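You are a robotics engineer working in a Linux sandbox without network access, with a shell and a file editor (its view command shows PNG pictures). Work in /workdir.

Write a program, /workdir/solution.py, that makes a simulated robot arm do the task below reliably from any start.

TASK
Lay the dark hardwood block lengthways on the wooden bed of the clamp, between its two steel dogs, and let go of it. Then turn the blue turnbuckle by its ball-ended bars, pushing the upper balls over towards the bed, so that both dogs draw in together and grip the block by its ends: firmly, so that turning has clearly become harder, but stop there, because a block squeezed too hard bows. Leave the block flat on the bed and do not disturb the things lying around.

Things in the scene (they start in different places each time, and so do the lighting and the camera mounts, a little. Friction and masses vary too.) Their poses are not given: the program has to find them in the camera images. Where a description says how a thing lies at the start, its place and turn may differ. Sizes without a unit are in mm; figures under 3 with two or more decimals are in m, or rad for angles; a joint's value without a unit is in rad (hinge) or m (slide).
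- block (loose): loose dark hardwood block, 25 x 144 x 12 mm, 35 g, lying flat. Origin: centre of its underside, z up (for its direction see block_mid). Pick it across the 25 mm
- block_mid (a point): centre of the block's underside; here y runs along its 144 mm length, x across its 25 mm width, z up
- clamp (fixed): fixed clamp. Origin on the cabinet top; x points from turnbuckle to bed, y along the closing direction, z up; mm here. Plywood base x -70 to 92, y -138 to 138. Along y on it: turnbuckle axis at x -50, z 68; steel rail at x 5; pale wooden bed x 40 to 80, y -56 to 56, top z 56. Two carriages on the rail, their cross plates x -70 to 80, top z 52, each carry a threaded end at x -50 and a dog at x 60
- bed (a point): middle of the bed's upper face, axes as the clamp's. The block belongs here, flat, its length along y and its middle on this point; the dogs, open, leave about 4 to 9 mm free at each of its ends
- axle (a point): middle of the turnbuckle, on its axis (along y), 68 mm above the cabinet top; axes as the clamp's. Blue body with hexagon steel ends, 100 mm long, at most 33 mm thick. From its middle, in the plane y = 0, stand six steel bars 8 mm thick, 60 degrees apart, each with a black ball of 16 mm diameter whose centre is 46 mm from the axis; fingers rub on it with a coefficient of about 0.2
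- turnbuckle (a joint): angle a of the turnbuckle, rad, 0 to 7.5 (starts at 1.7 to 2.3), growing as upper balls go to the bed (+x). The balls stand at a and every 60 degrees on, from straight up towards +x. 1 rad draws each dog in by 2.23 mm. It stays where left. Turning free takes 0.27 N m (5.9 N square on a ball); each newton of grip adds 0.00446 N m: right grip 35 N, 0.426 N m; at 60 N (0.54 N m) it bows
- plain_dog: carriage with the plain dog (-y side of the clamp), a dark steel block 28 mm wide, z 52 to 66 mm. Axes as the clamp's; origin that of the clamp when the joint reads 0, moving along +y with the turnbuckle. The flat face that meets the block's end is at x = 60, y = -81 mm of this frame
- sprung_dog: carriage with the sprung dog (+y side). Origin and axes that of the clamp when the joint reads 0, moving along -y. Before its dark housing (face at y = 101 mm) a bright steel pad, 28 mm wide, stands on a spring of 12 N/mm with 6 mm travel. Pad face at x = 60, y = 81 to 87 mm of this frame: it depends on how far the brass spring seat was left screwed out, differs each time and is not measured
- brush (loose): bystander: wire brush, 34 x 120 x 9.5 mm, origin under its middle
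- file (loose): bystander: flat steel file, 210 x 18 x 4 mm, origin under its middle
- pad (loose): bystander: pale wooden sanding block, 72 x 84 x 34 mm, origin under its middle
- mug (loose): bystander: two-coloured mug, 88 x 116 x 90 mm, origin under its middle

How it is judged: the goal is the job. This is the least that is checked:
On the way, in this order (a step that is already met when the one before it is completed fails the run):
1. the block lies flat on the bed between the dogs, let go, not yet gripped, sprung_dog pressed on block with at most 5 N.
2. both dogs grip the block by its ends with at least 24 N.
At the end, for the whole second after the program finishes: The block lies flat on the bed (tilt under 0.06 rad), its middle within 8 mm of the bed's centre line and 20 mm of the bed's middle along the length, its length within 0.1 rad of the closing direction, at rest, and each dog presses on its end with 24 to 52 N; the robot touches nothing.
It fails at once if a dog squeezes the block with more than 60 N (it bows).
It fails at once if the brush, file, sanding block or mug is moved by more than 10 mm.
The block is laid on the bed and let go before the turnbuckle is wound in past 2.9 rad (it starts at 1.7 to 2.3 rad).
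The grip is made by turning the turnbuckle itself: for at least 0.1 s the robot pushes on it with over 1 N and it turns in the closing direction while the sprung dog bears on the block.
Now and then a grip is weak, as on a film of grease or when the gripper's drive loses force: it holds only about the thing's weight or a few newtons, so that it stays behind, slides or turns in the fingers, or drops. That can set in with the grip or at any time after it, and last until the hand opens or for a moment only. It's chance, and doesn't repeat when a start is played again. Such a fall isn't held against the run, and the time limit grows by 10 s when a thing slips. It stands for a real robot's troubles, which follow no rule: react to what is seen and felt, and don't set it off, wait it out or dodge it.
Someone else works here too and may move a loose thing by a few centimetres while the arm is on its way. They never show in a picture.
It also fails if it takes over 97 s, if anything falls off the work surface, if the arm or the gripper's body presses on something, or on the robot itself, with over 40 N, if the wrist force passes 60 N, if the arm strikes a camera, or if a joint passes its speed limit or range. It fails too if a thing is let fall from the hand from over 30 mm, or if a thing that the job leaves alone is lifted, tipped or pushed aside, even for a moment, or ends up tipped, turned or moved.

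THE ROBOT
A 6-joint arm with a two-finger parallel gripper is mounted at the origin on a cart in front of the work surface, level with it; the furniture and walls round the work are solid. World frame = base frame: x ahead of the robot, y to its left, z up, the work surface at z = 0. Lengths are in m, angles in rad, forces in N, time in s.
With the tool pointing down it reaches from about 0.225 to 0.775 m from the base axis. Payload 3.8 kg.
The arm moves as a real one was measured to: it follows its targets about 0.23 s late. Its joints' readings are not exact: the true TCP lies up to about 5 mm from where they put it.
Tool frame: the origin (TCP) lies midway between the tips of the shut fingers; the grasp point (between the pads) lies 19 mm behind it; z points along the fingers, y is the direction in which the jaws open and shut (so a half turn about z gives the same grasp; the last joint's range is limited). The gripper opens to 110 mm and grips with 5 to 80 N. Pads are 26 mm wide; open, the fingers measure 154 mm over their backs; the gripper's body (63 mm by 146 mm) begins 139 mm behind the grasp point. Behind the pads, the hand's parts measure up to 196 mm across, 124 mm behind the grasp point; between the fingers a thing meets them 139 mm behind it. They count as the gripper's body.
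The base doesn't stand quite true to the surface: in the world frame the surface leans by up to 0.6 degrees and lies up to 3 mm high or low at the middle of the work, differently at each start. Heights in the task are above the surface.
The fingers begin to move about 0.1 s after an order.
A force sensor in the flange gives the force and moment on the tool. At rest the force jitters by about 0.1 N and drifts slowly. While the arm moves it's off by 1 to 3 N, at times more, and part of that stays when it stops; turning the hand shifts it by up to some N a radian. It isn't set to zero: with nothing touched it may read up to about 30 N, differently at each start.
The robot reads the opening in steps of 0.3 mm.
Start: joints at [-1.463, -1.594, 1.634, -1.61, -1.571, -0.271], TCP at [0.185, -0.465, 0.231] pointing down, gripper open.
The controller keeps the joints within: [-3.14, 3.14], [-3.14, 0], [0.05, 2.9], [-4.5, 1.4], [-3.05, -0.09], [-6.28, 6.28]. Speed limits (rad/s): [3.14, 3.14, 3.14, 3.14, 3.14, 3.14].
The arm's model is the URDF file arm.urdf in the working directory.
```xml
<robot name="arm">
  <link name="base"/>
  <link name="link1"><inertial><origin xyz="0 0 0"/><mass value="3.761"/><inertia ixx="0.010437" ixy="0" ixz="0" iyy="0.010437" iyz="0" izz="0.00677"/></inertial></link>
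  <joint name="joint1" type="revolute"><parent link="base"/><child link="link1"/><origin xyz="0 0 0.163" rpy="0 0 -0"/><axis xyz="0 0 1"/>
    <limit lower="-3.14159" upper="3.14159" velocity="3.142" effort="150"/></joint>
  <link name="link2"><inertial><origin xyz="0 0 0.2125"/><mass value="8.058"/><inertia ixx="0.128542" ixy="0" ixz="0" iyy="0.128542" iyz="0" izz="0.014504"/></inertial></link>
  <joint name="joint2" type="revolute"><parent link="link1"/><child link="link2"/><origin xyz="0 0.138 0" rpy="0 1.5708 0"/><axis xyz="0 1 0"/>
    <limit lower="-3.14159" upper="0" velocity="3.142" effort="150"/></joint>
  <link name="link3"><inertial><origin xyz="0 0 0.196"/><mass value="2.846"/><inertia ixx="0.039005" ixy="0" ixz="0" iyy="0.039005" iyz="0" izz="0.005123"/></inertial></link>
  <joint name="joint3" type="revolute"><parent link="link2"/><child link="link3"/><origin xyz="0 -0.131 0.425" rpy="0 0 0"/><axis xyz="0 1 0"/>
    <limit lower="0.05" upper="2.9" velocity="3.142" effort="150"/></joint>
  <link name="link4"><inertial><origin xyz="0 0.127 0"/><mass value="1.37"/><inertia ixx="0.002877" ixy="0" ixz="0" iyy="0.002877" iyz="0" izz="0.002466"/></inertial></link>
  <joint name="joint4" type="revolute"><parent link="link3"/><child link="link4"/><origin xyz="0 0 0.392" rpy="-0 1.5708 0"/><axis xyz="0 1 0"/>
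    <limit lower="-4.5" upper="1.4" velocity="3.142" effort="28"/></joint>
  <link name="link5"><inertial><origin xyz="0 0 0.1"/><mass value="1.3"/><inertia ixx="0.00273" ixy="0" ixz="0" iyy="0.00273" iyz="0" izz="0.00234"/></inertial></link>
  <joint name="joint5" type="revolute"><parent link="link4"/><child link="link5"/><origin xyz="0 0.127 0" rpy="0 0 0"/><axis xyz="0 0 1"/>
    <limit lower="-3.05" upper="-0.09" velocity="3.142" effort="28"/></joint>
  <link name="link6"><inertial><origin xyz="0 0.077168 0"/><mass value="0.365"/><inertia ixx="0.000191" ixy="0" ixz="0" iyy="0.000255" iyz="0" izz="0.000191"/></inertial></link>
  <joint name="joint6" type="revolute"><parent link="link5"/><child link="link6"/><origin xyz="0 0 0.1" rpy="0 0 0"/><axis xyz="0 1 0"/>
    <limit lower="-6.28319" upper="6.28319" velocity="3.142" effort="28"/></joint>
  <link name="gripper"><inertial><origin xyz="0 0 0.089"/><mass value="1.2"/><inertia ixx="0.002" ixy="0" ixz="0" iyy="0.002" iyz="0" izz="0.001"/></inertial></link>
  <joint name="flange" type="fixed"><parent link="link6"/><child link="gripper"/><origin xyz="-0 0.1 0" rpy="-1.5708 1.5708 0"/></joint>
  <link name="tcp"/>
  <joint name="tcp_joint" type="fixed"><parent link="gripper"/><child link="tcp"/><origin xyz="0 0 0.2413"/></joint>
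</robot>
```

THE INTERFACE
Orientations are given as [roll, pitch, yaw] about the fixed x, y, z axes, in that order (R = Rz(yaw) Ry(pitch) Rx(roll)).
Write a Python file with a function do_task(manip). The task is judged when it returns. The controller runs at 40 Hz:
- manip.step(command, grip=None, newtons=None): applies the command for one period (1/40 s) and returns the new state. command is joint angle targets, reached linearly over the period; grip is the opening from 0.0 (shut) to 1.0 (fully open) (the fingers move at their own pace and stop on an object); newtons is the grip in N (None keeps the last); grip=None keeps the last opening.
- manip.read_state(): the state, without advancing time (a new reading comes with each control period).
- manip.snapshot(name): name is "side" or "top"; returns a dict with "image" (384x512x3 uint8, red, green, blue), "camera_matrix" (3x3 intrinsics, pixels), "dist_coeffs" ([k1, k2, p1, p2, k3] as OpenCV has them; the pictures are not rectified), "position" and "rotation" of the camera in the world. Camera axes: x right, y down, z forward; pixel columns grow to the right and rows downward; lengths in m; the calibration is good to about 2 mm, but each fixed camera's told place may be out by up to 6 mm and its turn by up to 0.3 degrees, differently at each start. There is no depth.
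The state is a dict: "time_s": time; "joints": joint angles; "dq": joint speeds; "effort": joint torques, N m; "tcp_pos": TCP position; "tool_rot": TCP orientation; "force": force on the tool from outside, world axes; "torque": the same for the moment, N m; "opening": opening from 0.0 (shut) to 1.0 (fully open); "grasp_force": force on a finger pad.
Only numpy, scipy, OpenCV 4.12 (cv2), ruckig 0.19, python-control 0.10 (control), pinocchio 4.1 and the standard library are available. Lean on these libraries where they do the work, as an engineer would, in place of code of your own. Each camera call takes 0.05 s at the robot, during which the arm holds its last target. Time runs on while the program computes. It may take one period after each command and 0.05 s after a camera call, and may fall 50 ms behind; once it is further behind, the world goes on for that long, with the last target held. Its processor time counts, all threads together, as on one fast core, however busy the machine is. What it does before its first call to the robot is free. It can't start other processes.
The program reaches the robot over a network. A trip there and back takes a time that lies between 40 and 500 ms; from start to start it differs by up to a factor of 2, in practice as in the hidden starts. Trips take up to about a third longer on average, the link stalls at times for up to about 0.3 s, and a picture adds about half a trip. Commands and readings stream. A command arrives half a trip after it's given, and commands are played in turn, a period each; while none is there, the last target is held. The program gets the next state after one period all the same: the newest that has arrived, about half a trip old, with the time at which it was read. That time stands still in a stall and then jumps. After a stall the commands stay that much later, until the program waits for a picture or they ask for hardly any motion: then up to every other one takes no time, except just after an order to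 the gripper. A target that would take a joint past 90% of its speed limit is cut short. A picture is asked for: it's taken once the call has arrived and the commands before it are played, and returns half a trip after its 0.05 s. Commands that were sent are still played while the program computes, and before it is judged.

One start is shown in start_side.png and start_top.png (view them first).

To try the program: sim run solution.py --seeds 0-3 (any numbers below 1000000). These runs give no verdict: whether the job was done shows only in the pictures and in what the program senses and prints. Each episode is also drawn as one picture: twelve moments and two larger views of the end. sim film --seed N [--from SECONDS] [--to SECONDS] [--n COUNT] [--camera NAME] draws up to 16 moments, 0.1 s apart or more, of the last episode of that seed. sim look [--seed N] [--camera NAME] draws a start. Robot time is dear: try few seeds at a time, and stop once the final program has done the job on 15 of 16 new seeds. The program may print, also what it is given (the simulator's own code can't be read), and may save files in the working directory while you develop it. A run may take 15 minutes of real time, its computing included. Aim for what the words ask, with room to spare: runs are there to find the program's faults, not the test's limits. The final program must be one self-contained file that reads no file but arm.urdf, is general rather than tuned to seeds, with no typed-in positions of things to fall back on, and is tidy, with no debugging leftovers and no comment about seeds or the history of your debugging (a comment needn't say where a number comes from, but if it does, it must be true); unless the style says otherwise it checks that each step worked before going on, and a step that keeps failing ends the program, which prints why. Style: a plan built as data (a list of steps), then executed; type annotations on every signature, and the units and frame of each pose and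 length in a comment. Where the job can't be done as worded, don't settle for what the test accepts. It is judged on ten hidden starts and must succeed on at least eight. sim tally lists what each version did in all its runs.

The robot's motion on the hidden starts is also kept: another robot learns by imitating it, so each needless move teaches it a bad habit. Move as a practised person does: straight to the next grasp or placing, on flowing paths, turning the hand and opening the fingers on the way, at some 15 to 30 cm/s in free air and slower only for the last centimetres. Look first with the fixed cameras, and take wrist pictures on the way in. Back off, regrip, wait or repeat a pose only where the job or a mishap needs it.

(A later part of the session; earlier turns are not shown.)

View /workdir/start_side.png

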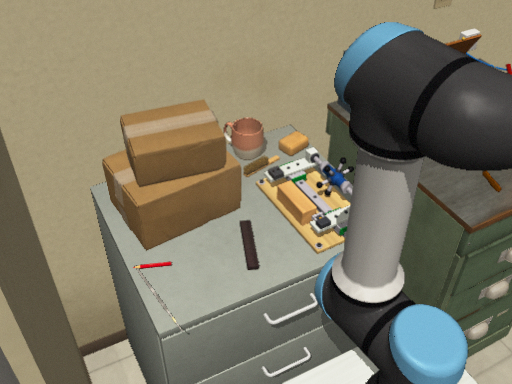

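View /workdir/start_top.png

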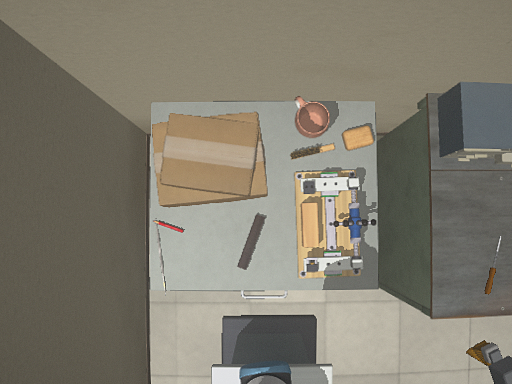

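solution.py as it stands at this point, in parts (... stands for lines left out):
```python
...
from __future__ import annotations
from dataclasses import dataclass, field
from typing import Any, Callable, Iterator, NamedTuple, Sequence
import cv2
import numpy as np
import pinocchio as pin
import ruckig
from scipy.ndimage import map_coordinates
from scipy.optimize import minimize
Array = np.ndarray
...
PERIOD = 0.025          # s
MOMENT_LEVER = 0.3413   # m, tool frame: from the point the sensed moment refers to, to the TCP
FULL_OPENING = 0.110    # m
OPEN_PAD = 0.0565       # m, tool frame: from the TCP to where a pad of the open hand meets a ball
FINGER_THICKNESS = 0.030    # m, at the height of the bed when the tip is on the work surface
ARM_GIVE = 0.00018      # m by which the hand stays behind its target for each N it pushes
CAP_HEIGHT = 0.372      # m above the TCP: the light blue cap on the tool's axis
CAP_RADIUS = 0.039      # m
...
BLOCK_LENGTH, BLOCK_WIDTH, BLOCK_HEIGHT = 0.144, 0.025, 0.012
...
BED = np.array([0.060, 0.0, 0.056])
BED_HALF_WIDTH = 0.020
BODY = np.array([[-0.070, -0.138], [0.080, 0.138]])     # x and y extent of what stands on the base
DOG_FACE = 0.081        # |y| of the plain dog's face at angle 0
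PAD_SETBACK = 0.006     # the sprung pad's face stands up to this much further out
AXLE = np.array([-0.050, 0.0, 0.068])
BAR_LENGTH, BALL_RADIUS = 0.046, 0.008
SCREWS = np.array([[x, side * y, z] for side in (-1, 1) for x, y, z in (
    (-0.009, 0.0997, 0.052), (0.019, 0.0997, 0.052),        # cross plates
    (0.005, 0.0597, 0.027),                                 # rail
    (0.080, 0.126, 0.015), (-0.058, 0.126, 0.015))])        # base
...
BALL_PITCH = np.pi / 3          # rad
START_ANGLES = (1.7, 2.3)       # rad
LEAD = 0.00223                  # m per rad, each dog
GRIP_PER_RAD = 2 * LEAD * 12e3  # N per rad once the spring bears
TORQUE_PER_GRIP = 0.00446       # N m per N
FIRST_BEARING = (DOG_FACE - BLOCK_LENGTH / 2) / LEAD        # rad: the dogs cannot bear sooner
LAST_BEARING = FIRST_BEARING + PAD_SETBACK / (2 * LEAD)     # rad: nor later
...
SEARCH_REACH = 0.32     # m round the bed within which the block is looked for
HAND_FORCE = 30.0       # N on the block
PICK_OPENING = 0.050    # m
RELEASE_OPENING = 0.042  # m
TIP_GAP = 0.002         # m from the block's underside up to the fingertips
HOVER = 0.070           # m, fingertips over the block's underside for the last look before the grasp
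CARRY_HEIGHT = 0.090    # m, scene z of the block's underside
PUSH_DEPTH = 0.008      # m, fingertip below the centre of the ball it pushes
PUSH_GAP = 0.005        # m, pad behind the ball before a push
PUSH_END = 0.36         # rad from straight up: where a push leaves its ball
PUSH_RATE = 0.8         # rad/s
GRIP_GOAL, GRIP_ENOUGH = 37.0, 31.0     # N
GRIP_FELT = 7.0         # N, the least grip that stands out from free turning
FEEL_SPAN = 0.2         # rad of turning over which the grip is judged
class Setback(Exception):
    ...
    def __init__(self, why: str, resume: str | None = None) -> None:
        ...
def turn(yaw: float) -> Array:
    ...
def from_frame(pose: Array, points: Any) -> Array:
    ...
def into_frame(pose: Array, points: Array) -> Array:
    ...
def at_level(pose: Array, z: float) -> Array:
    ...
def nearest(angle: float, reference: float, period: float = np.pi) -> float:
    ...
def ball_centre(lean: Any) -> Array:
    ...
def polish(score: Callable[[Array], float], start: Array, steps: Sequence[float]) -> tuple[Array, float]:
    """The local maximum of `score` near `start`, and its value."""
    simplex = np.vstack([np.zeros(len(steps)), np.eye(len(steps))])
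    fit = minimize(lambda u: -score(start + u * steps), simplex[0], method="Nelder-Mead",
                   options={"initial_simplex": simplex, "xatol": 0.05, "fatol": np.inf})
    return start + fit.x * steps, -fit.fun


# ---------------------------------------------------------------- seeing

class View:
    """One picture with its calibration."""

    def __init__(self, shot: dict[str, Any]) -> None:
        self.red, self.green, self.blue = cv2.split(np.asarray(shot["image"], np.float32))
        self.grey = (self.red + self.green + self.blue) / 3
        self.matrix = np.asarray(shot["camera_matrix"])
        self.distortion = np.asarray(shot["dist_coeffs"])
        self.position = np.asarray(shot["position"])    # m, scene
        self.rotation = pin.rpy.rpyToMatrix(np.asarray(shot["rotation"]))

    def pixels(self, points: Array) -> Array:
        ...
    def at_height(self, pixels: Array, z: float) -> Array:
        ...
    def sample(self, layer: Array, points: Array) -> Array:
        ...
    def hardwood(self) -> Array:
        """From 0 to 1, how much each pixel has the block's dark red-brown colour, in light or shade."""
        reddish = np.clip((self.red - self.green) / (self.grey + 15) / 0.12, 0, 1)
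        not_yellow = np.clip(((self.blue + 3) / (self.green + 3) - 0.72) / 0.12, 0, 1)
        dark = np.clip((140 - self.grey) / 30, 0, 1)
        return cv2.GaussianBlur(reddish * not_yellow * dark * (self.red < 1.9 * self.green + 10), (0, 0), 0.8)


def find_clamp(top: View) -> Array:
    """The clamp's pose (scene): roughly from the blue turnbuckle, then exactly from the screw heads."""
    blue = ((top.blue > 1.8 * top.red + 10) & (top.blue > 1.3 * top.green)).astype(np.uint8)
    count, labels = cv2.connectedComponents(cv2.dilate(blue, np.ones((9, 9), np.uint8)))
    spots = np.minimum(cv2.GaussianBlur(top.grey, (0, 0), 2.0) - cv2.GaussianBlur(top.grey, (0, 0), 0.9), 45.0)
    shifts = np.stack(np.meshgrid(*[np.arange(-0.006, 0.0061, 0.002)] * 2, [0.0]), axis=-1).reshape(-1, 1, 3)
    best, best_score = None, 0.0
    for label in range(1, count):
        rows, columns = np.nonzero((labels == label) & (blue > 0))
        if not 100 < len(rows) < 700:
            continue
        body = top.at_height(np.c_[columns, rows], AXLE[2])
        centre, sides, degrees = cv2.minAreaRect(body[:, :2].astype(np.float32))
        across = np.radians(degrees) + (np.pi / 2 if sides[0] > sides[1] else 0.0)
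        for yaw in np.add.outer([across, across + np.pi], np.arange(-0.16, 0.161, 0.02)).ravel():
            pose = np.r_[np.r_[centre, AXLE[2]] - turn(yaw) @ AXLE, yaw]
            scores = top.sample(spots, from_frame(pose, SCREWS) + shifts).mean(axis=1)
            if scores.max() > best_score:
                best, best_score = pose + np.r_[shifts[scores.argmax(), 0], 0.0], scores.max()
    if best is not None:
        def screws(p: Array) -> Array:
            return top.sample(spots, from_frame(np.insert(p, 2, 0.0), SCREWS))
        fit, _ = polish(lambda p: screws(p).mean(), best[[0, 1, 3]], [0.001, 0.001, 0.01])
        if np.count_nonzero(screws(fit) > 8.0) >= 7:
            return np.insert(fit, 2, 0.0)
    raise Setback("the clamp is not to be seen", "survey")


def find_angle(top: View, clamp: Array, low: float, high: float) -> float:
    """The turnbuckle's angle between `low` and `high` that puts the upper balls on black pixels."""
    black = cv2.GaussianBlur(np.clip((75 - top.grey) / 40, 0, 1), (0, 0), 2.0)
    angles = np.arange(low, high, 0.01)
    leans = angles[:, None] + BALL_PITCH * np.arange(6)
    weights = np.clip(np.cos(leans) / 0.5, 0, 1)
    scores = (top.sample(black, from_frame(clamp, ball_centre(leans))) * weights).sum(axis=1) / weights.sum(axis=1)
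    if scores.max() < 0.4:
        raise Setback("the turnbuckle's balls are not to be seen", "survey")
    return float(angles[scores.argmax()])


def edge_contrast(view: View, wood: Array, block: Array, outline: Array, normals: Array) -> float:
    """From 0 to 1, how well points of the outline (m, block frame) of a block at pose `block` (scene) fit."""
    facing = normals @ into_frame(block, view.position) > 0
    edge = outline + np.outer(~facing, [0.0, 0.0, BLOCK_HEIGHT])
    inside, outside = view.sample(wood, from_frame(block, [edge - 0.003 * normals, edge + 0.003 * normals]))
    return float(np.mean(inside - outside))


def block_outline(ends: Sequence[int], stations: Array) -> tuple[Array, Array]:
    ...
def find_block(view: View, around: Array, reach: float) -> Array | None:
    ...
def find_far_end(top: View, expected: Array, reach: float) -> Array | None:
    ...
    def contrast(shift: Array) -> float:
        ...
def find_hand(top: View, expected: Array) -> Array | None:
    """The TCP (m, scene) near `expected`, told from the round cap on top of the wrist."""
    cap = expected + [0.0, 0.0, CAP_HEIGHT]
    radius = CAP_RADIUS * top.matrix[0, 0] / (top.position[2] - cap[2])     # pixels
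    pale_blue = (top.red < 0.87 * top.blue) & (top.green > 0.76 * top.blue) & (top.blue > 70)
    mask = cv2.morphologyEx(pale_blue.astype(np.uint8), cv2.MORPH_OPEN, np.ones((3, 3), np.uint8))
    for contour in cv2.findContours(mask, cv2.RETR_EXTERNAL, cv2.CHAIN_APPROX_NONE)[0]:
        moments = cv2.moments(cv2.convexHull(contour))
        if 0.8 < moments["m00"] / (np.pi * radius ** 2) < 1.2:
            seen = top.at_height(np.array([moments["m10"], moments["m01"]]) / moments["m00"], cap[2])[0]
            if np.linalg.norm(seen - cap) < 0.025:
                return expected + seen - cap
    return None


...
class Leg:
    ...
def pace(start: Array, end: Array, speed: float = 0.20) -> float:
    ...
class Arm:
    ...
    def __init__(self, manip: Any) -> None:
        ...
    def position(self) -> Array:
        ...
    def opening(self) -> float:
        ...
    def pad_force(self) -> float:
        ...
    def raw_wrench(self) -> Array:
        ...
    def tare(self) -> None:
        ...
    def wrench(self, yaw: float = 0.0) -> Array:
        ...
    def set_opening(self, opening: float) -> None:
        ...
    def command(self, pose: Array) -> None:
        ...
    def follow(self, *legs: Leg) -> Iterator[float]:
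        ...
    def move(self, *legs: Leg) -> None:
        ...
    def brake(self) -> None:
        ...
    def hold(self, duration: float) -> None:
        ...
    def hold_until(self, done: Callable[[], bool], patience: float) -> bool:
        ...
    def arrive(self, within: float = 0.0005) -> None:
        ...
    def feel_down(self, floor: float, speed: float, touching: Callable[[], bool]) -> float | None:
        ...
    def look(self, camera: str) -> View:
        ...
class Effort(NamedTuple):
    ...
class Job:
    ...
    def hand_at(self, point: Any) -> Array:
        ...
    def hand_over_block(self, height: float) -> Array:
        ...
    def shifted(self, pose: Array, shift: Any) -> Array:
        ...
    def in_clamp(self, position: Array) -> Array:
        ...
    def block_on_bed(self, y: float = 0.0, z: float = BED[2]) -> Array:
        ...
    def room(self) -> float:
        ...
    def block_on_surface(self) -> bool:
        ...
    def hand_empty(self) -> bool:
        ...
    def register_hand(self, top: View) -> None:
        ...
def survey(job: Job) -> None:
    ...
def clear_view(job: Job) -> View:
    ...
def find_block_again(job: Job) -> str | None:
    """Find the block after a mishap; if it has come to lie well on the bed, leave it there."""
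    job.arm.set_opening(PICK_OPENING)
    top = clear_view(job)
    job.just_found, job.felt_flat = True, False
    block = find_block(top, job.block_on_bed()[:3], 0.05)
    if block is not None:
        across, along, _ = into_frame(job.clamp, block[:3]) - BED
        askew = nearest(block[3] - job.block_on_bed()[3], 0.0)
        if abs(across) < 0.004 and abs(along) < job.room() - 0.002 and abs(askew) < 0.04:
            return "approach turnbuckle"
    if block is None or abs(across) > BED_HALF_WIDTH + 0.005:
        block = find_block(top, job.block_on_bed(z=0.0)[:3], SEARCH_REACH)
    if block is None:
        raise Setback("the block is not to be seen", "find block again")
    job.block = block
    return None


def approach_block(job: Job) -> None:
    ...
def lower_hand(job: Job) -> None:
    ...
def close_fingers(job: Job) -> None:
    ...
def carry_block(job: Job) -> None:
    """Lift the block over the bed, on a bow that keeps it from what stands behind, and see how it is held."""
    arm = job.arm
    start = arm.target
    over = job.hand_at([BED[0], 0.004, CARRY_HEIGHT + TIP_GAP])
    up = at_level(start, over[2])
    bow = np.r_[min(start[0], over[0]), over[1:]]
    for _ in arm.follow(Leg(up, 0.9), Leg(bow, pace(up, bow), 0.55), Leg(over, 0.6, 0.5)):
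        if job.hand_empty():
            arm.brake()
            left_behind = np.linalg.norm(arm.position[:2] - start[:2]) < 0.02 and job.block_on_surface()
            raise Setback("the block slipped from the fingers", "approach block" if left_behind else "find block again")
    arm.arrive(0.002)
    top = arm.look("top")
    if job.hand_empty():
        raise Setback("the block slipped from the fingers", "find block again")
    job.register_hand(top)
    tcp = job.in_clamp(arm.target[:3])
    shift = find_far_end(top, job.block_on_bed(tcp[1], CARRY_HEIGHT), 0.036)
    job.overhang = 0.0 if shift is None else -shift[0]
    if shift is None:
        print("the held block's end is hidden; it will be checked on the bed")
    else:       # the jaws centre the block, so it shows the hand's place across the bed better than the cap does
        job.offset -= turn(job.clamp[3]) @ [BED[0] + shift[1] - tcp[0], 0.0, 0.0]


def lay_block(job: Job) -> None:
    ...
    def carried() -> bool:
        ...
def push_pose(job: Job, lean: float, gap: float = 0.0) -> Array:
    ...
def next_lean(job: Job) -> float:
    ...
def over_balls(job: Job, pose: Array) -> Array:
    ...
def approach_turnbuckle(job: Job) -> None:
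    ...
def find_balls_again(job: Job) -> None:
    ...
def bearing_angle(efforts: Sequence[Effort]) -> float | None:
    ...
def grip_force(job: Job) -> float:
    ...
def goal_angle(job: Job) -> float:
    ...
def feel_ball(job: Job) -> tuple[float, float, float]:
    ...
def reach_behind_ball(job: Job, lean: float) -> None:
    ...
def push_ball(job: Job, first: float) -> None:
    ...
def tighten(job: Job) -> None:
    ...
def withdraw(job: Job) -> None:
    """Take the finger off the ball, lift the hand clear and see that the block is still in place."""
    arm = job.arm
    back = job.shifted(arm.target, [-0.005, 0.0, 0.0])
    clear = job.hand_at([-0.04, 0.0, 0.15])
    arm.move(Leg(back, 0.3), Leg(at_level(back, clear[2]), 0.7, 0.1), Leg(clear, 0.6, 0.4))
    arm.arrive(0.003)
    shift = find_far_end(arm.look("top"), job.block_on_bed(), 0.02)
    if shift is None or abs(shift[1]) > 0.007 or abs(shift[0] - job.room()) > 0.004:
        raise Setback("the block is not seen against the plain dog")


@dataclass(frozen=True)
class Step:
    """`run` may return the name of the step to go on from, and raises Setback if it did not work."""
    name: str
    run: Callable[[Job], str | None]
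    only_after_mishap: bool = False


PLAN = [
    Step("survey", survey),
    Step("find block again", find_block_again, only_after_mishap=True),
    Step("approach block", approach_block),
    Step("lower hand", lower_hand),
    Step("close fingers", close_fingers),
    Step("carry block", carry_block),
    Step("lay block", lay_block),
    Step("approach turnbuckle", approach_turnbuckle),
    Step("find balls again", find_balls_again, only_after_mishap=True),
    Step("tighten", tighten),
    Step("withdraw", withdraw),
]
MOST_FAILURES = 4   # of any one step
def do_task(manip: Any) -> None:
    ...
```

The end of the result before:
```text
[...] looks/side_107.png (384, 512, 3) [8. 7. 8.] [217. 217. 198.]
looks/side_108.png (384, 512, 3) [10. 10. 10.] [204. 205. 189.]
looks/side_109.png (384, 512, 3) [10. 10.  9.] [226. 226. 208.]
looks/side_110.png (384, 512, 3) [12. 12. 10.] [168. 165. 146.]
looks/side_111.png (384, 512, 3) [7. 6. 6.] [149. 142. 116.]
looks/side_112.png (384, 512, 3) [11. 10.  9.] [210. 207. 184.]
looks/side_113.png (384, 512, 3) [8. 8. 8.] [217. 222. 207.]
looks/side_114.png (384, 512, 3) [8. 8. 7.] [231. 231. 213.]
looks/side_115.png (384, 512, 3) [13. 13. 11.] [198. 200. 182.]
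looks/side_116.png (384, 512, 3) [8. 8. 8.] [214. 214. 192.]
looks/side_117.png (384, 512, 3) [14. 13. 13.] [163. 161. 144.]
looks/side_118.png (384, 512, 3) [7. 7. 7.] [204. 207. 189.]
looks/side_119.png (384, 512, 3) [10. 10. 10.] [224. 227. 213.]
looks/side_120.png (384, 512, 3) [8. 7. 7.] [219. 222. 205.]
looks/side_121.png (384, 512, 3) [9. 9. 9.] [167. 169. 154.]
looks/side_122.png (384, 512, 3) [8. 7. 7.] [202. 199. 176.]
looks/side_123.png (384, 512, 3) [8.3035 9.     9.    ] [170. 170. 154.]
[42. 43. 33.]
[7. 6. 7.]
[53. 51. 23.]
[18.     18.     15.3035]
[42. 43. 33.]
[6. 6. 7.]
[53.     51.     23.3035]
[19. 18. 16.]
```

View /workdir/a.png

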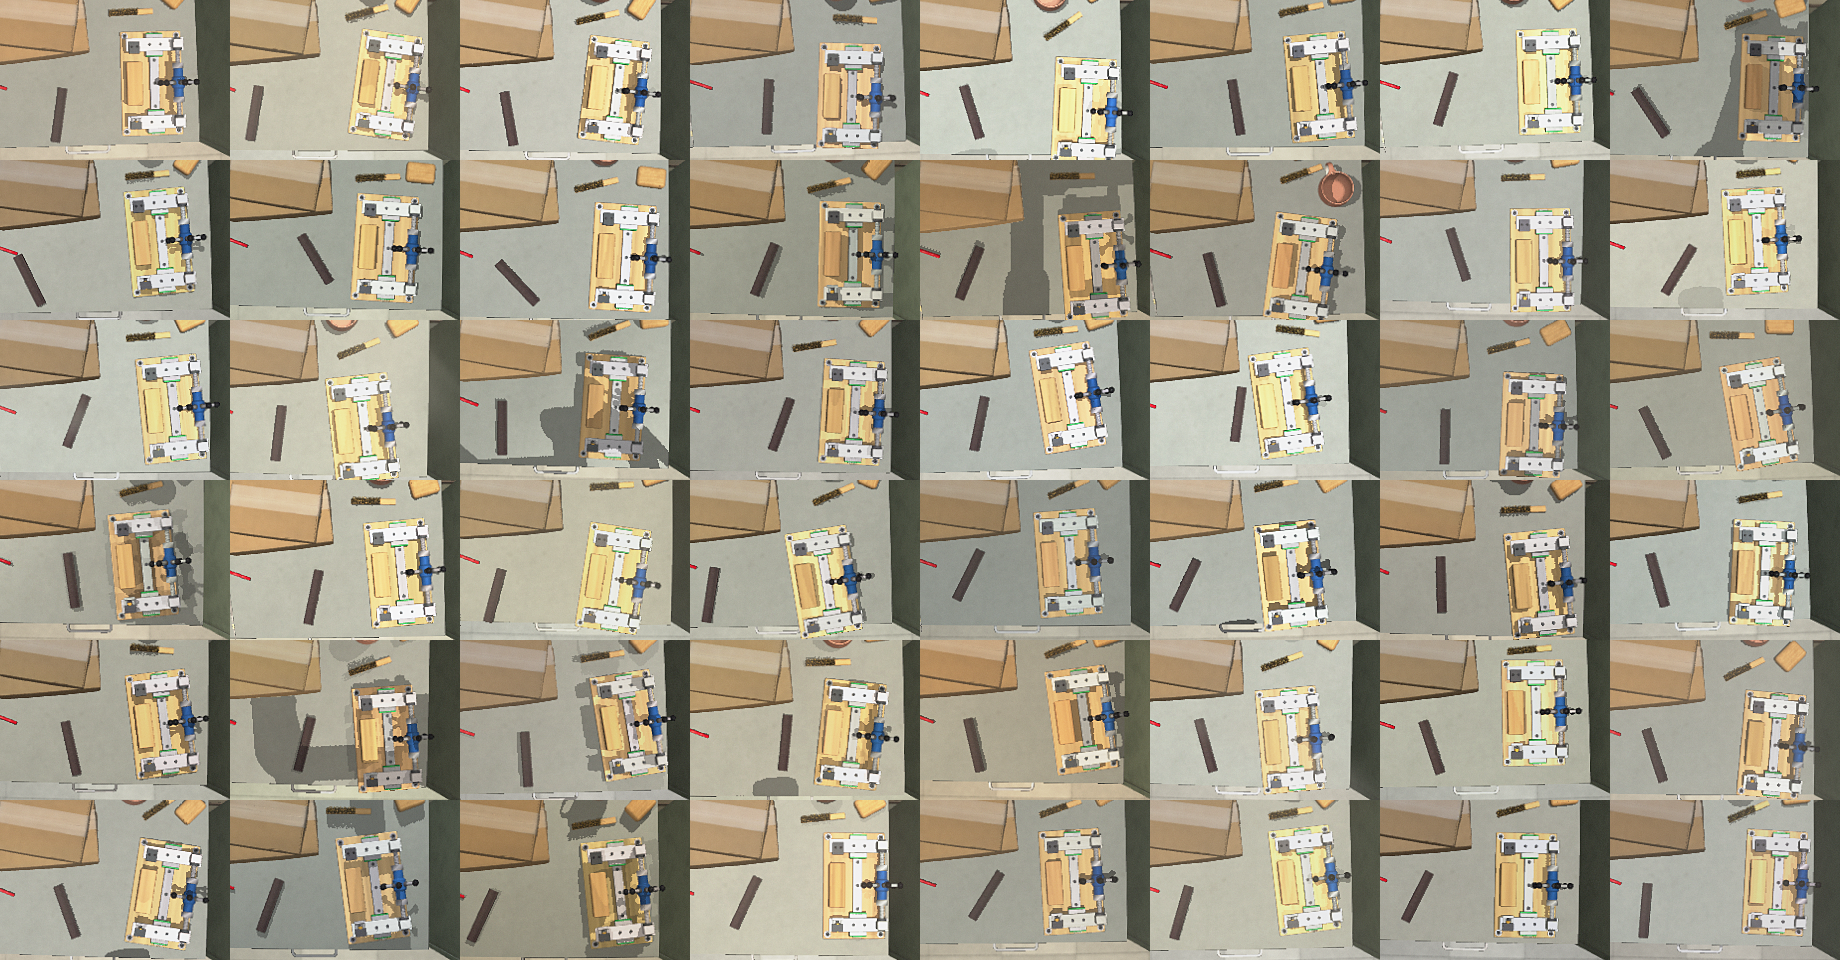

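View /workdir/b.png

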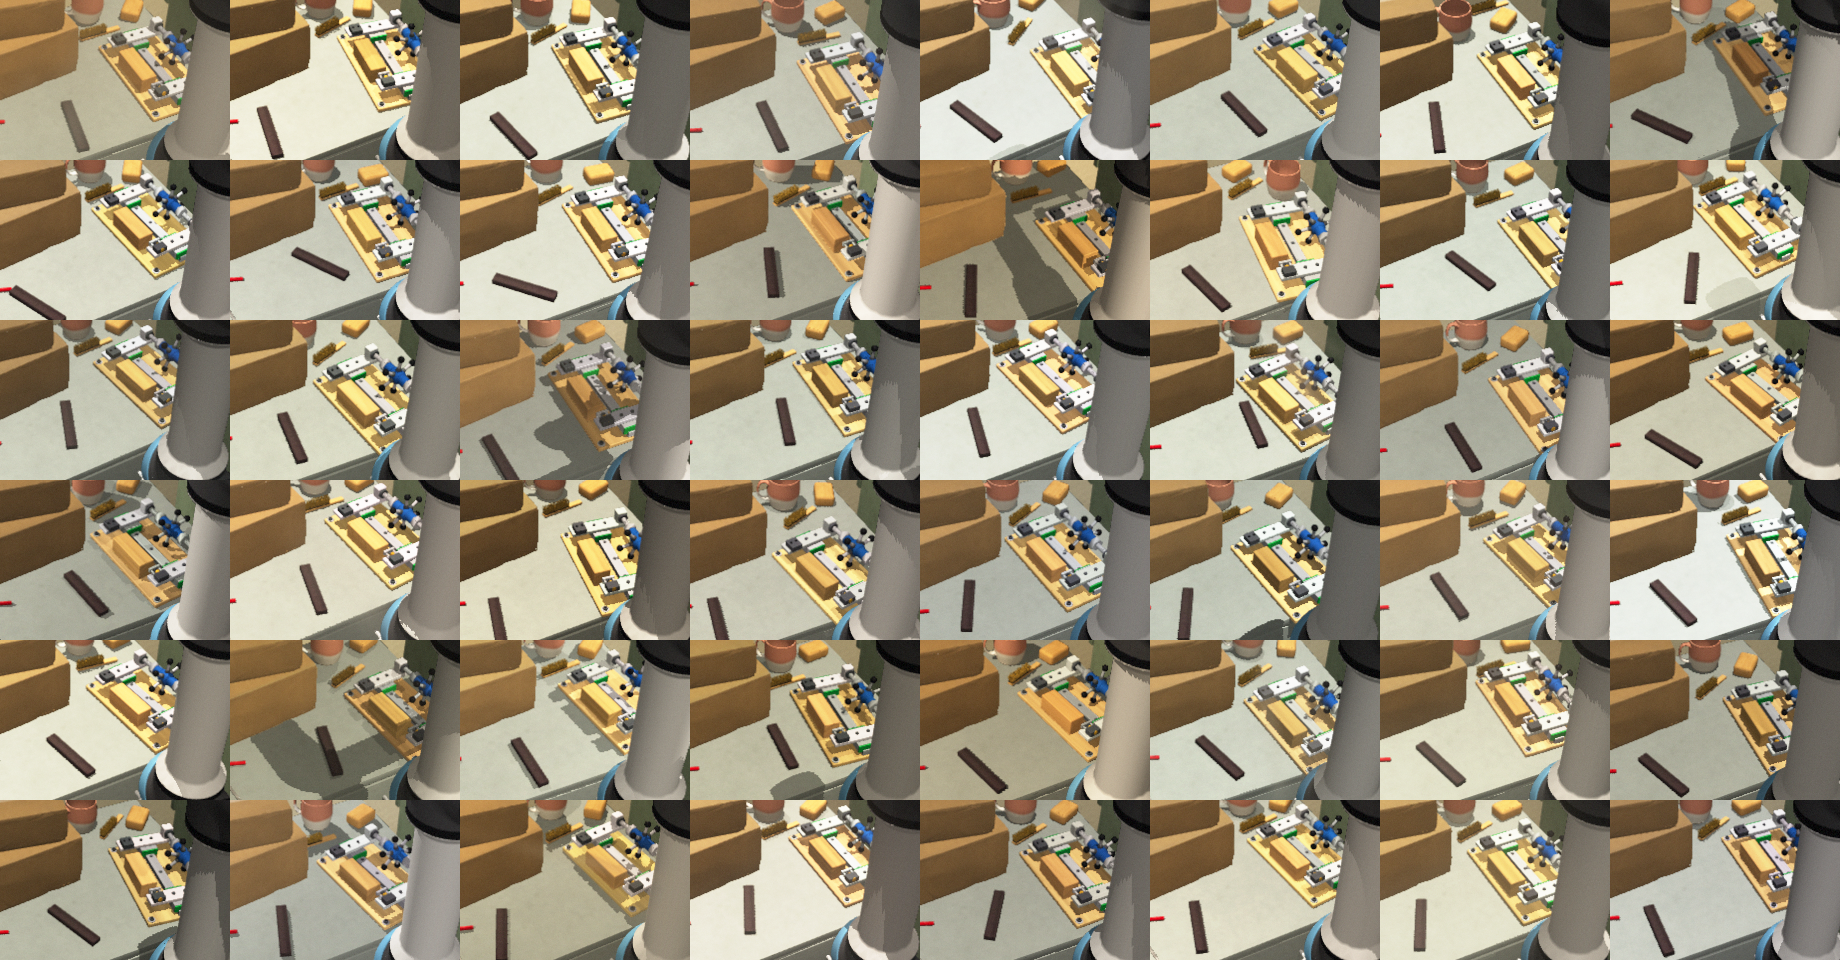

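```bash
cd /workdir; cat > ed.py <<'E'
s=open('solution.py').read()
def R(a,b):
    global s
    assert s.count(a)==1,a
    s=s.replace(a,b)
R('''        self.red, self.green, self.blue = cv2.split(np.asarray(shot["image"], np.float32))
''','''        image = np.asarray(shot["image"], np.float32)
        some = image[::4, ::4].reshape(-1, 3)
        neutral = some[(some[:, 1] > np.median(some[:, 1])) & (some.min(axis=1) > 0.78 * some.max(axis=1))]
        self.red, self.green, self.blue = cv2.split(image / np.median(neutral / neutral[:, 1:2], axis=0))
''')
R('"""One picture with its calibration."""','"""One picture with its calibration, white-balanced on its pale, nearly grey parts."""')
a=s.index('        reddish = np');b=s.index('def find_clamp')
s=s[:a]+'''        redness = self.red - self.green - 1.5 * np.maximum(self.green - self.blue, 0)
        reddish = np.clip((redness / (self.grey + 15) - 0.015) / 0.06, 0, 1)
        dark = np.clip((180 - self.grey) / 30, 0, 1)
        return cv2.GaussianBlur(reddish * dark * (self.red < 1.9 * self.green + 10), (0, 0), 0.8)


'''+s[b:]
R('''    blue = ((top.blue > 1.8 * top.red + 10) & (top.blue > 1.3 * top.green)).astype(np.uint8)
''','''    blue = ((top.blue > 1.3 * top.red + 25) & (top.blue > 1.25 * top.green)).astype(np.uint8)
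    blue = cv2.morphologyEx(blue, cv2.MORPH_OPEN, np.ones((3, 3), np.uint8))
''')
R("np.arange(-0.006, 0.0061, 0.002)","np.arange(-0.008, 0.0081, 0.002)")
a=s.index('    black = cv2');b=s.index('def edge_contrast')
s=s[:a]+'''    brightness = cv2.GaussianBlur(np.maximum(np.maximum(top.red, top.green), top.blue), (0, 0), 1.5)
    angles = np.arange(low, high, 0.01)
    leans = angles[:, None] + BALL_PITCH * np.arange(6)
    weights = np.clip(np.cos(leans) / 0.5, 0, 1)
    means = np.average(top.sample(brightness, from_frame(clamp, ball_centre(leans))), axis=1, weights=weights)
    if means.min() > 0.85 * means.max():
        raise Setback("the turnbuckle's balls are not to be seen")
    return float(angles[means.argmin()])


'''+s[b:]
R("puts the upper balls on black pixels","puts the upper balls on the darkest pixels")
R("top.green > 0.76 * top.blue","top.green > 0.72 * top.blue")
R("top.red < 0.87 * top.blue","top.red < 0.82 * top.blue")
open('solution.py','w').write(s)
E
python ed.py; cat > t2.py <<'E'
import solution as S,pickle,glob,cv2,numpy as np
np.set_printoptions(precision=3,suppress=True,linewidth=200)
d=pickle.load(open('data/c5281271.pkl','rb'));d['top']['position']=np.array([.52,.025,1.39])
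pol=S.polish;last=[]
def P(*a):
    r=pol(*a);last.append(r[1]);return r
S.polish=P
T=[]
for f in sorted(glob.glob('looks/top*')):
    I=cv2.imread(f)[...,::-1];t=S.View(dict(d['top'],image=I));s=S.View(dict(d['side'],image=cv2.imread(f.replace('top','side'))[...,::-1]));last.clear()
    try:
        c=S.find_clamp(t);a=S.find_angle(t,c,1.6,2.4);b=S.find_block(t,c[:3]+[0,.06,0],.32);sb=S.find_block(s,b[:3],.08)
    except Exception as e:print(f,repr(e),last);continue
    print(f[10:],c[3].round(2),round(a,2),b,np.array(last))
    X,Y=np.meshgrid(np.arange(.03,-.12,-.0007),np.arange(-.04,.04,.0007));u=t.pixels(S.from_frame(c,np.stack([X,Y,0*X+.1],-1))).astype('f4')
    J=cv2.remap(np.ascontiguousarray(I),u[...,0],u[...,1],cv2.INTER_CUBIC)
    for l in a+np.arange(6)*np.pi/3:
        if np.cos(l)>0:q=S.into_frame(c,t.at_height(t.pixels(S.from_frame(c,S.ball_centre(l))),.1)[0]);cv2.circle(J,(int((.03-q[0])/.0007),int((q[1]+.04)/.0007)),12,(255,0,0))
    T.append(J)
T+=[0*J]*(48-len(T));cv2.imwrite('a.png',np.vstack([np.hstack(T[i:i+8]) for i in range(0,48,8)])[...,::-1])
E
python t2.py
cat > t3.py <<'E'
import solution as S,pickle,glob,cv2,numpy as np,sys,os
np.set_printoptions(precision=2,suppress=True,linewidth=200)
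pol=S.polish;last=[0]
def P(*a):
    r=pol(*a);last[0]=round(r[1],2);return r
S.polish=P;T=[]
for f in sorted(glob.glob('data/r*'),key=os.path.getmtime)[-int(sys.argv[1]):]:
    log,pics,j=pickle.load(open(f,'rb'));o=[];J=S.Job(None,clamp=j['clamp']);row=[]
    for tag,n,p,tg,off in pics:
        v=S.View(p);c=None
        if tag=='survey' and n=='top':o+=['a',round(S.find_angle(v,S.find_clamp(v),1.6,2.4),2)]
        if tag in('approach block','carry block') and n=='top':o+=['hand',(tg[:3]-S.find_hand(v,tg[:3]-off))[:2]*1e3]
        if tag=='approach block' and n=='side':c=tg[:3]*[1,1,0];S.find_block(v,c,.08);o+=['side',last[0]]
        if tag=='carry block':e=J.block_on_bed(.004,.09);c=e[:3];r=S.find_far_end(v,e,.036);o+=['held',r[:2]*1e3,last[0]]
        if tag in('approach turnbuckle','withdraw'):e=J.block_on_bed();c=e[:3];r=S.find_far_end(v,e,.02);o+=['bed',r[:2]*1e3,last[0]]
        if c is not None:
            u=v.pixels(c).astype(int);sl=np.s_[u[1]-45:u[1]+35,u[0]-40:u[0]+40];row.append(np.hstack([p['image'][sl],np.dstack([v.hardwood()[sl]*255]*3).astype('u1')]))
    print(f[5:],*o)
    if len(row)>=4:T.append(np.hstack([row[0]]+row[-3:]))
if len(T)%2:T.append(0*T[0])
cv2.imwrite('b.png',cv2.resize(np.vstack([np.hstack(T[i:i+2]) for i in range(0,len(T),2)]),None,fx=1.5,fy=1.5)[...,::-1])
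E
python t3.py 20
```

View /workdir/a.png

View /workdir/b.png

```text
10.png 1.59 1.91 [0.445 0.113 0.    3.016] [38.574  0.704  0.297]
100.png 1.43 2.28 [0.45  0.203 0.    2.992] [41.244  0.739  0.749]
101.png 1.45 2.15 [0.436 0.139 0.    0.181] [38.531  0.756  0.718]
102.png 1.54 2.15 [0.467 0.064 0.    3.099] [41.96   0.694  0.605]
103.png 1.52 1.87 [0.453 0.132 0.    0.31 ] [44.806  0.76   0.674]
104.png 1.66 1.96 [0.466 0.042 0.    0.164] [42.425  0.768  0.746]
105.png 1.6 1.98 [0.487 0.096 0.    2.844] [43.27   0.767  0.716]
106.png 1.53 2.1 [0.45  0.161 0.    0.601] [41.157  0.765  0.734]
107.png 1.67 2.09 [0.431 0.19  0.    0.468] [44.689  0.73   0.68 ]
108.png 1.5 1.92 [0.487 0.044 0.    0.549] [44.375  0.787  0.661]
109.png 1.51 2.06 [0.425 0.118 0.    0.763] [44.491  0.778  0.717]
110.png 1.55 1.81 [0.46  0.072 0.    2.763] [43.214  0.775  0.773]
111.png 1.64 2.2 [0.45  0.137 0.    2.766] [41.821  0.77   0.754]
112.png 1.44 1.76 [0.433 0.099 0.    0.263] [44.555  0.773  0.728]
113.png 1.58 2.04 [0.499 0.063 0.    0.321] [34.843  0.689  0.575]
114.png 1.63 2.08 [0.458 0.087 0.    2.61 ] [44.081  0.763  0.759]
115.png 1.67 1.73 [0.482 0.067 0.    2.777] [44.862  0.704  0.639]
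116.png 1.68 1.99 [0.45 0.14 0.   3.03] [43.91   0.726  0.75 ]
117.png 1.5 2.13 [0.464 0.156 0.    3.147] [37.815  0.726  0.732]
118.png 1.51 2.09 [0.473 0.028 0.    2.799] [41.413  0.75   0.719]
119.png 1.74 2.06 [0.475 0.112 0.    2.951] [43.808  0.756  0.743]
120.png 1.7 2.13 [0.5   0.037 0.    3.013] [42.771  0.764  0.663]
121.png 1.53 2.01 [0.441 0.097 0.    3.122] [32.447  0.612  0.729]
122.png 1.75 2.13 [0.452 0.15  0.    0.46 ] [43.694  0.729  0.719]
123.png 1.66 1.78 [0.484 0.081 0.    0.154] [43.149  0.773  0.734]
124.png 1.67 2.15 [0.44  0.049 0.    2.946] [44.947  0.763  0.732]
125.png 1.42 1.8 [0.444 0.176 0.    2.891] [43.635  0.665  0.783]
126.png 1.73 1.75 [0.445 0.213 0.    2.995] [44.641  0.766  0.789]
127.png 1.64 2.29 [0.497 0.14  0.    2.686] [43.473  0.707  0.792]
128.png 1.68 2.11 [0.471 0.175 0.    2.703] [44.683  0.76   0.746]
129.png 1.67 2.17 [0.473 0.107 0.    0.031] [44.087  0.764  0.577]
130.png 1.52 2.02 [0.484 0.143 0.    0.286] [42.386  0.75   0.702]
131.png 1.69 2.01 [0.463 0.082 0.    0.22 ] [42.561  0.758  0.692]
132.png 1.64 1.97 [0.474 0.072 0.    2.895] [39.274  0.762  0.609]
133.png 1.73 1.76 [0.434 0.093 0.    0.07 ] [43.362  0.741  0.746]
134.png 1.47 1.79 [0.477 0.018 0.    3.056] [43.502  0.776  0.582]
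135.png 1.7 1.81 [0.471 0.127 0.    0.236] [37.352  0.709  0.743]
136.png 1.66 2.37 [0.47  0.121 0.    0.271] [37.019  0.711  0.709]
137.png 1.59 1.98 [0.466 0.132 0.    0.323] [44.949  0.758  0.492]
138.png 1.48 2.05 [0.444 0.15  0.    0.326] [42.109  0.665  0.666]
139.png 1.41 2.3 [0.454 0.093 0.    0.344] [43.536  0.716  0.63 ]
140.png 1.7 2.28 [0.47  0.163 0.    2.795] [42.096  0.762  0.703]
141.png 1.67 1.9 [0.442 0.208 0.    2.719] [43.544  0.769  0.748]
142.png 1.57 1.95 [0.478 0.121 0.    2.704] [44.647  0.763  0.648]
143.png 1.63 2.21 [0.496 0.094 0.    2.593] [38.079  0.646  0.742]
144.png 1.68 2.27 [0.451 0.185 0.    2.868] [39.335  0.7    0.785]
145.png 1.55 2.04 [0.493 0.169 0.    2.684] [43.916  0.737  0.669]
6.png 1.51 2.33 [0.457 0.175 0.    3.068] [40.375  0.714  0.768]
r5281271.pkl a 1.75 hand [-5.92  1.34] side 0.56 hand [-3.98  0.46] held [-2.67 -0.07] 0.8 bed [-2.24 -0.15] 0.72 bed [-1.47  0.21] 0.76
r5390720.pkl a 1.88 hand [ 1.71 -3.13] side 0.73 hand [ 2.75 -4.86] held [-0.85  2.85] 0.76 bed [-1.32 -0.19] 0.77 bed [-3.78 -0.19] 0.76
r5114615.pkl a 2.03 hand [-5.69  0.8 ] side 0.6 hand [-3.59  0.71] held [-3.55  0.99] 0.76 bed [-0.36  0.41] 0.76 bed [-1.7  0.5] 0.77
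r5379337.pkl a 2.24 hand [ 1.92 -0.31] side 0.36 hand [ 4.85 -1.34] held [-4.29  1.18] 0.77 bed [0.03 0.71] 0.75 bed [-2.53  0.62] 0.76
r5152903.pkl a 1.78 hand [-1.58  5.69] side 0.69 hand [-0.56  3.7 ] held [-2.73  0.24] 0.73 bed [-2.27 -0.97] 0.78 bed [-3.86 -1.14] 0.75
r5045347.pkl a 1.75 hand [-0.82  1.75] side 0.62 hand [0.9  0.71] held [-4.98  0.88] 0.73 bed [-0.66 -0.77] 0.67 bed [-4.3  -0.59] 0.57
r5220799.pkl a 2.31 a 2.31 a 2.31 a 2.31
r5112958.pkl a 2.2 a 2.2 a 2.2 a 2.2
r5225407.pkl a 1.89 a 1.84 hand [-1.27  3.  ] side 0.5 hand [-0.82  2.63] side 0.54 hand [0.26 2.03] held [-2.9  0. ] 0.76 bed [-0.6  1.1] 0.76 bed [-1.58  1.19] 0.74
r5080030.pkl a 1.81 hand [-1.12  3.9 ] side 0.51 hand [-0.85  4.08] hand [0.9  4.16] held [-4.21  0.53] 0.74 bed [-1.35  0.43] 0.71 bed [-3.5   0.58] 0.73
r4998450.pkl a 1.77 hand [5.6  2.71] side 0.53 hand [6.08 0.82] held [-0.67  0.23] 0.79 bed [11.12 -0.91] 0.77 hand [5.8  2.33] hand [5.22 1.62] held [ 0.28 -1.35] 0.77 bed [-1.17  1.19] 0.77 bed [-1.76  1.08] 0.78
r5264639.pkl a 1.92 hand [-2.31  1.25] side 0.19 hand [-2.3   1.17] hand [0.09 0.45] held [-2.91  2.29] 0.75 bed [-1.89 -0.24] 0.58 bed [-4.41 -0.29] 0.52
```

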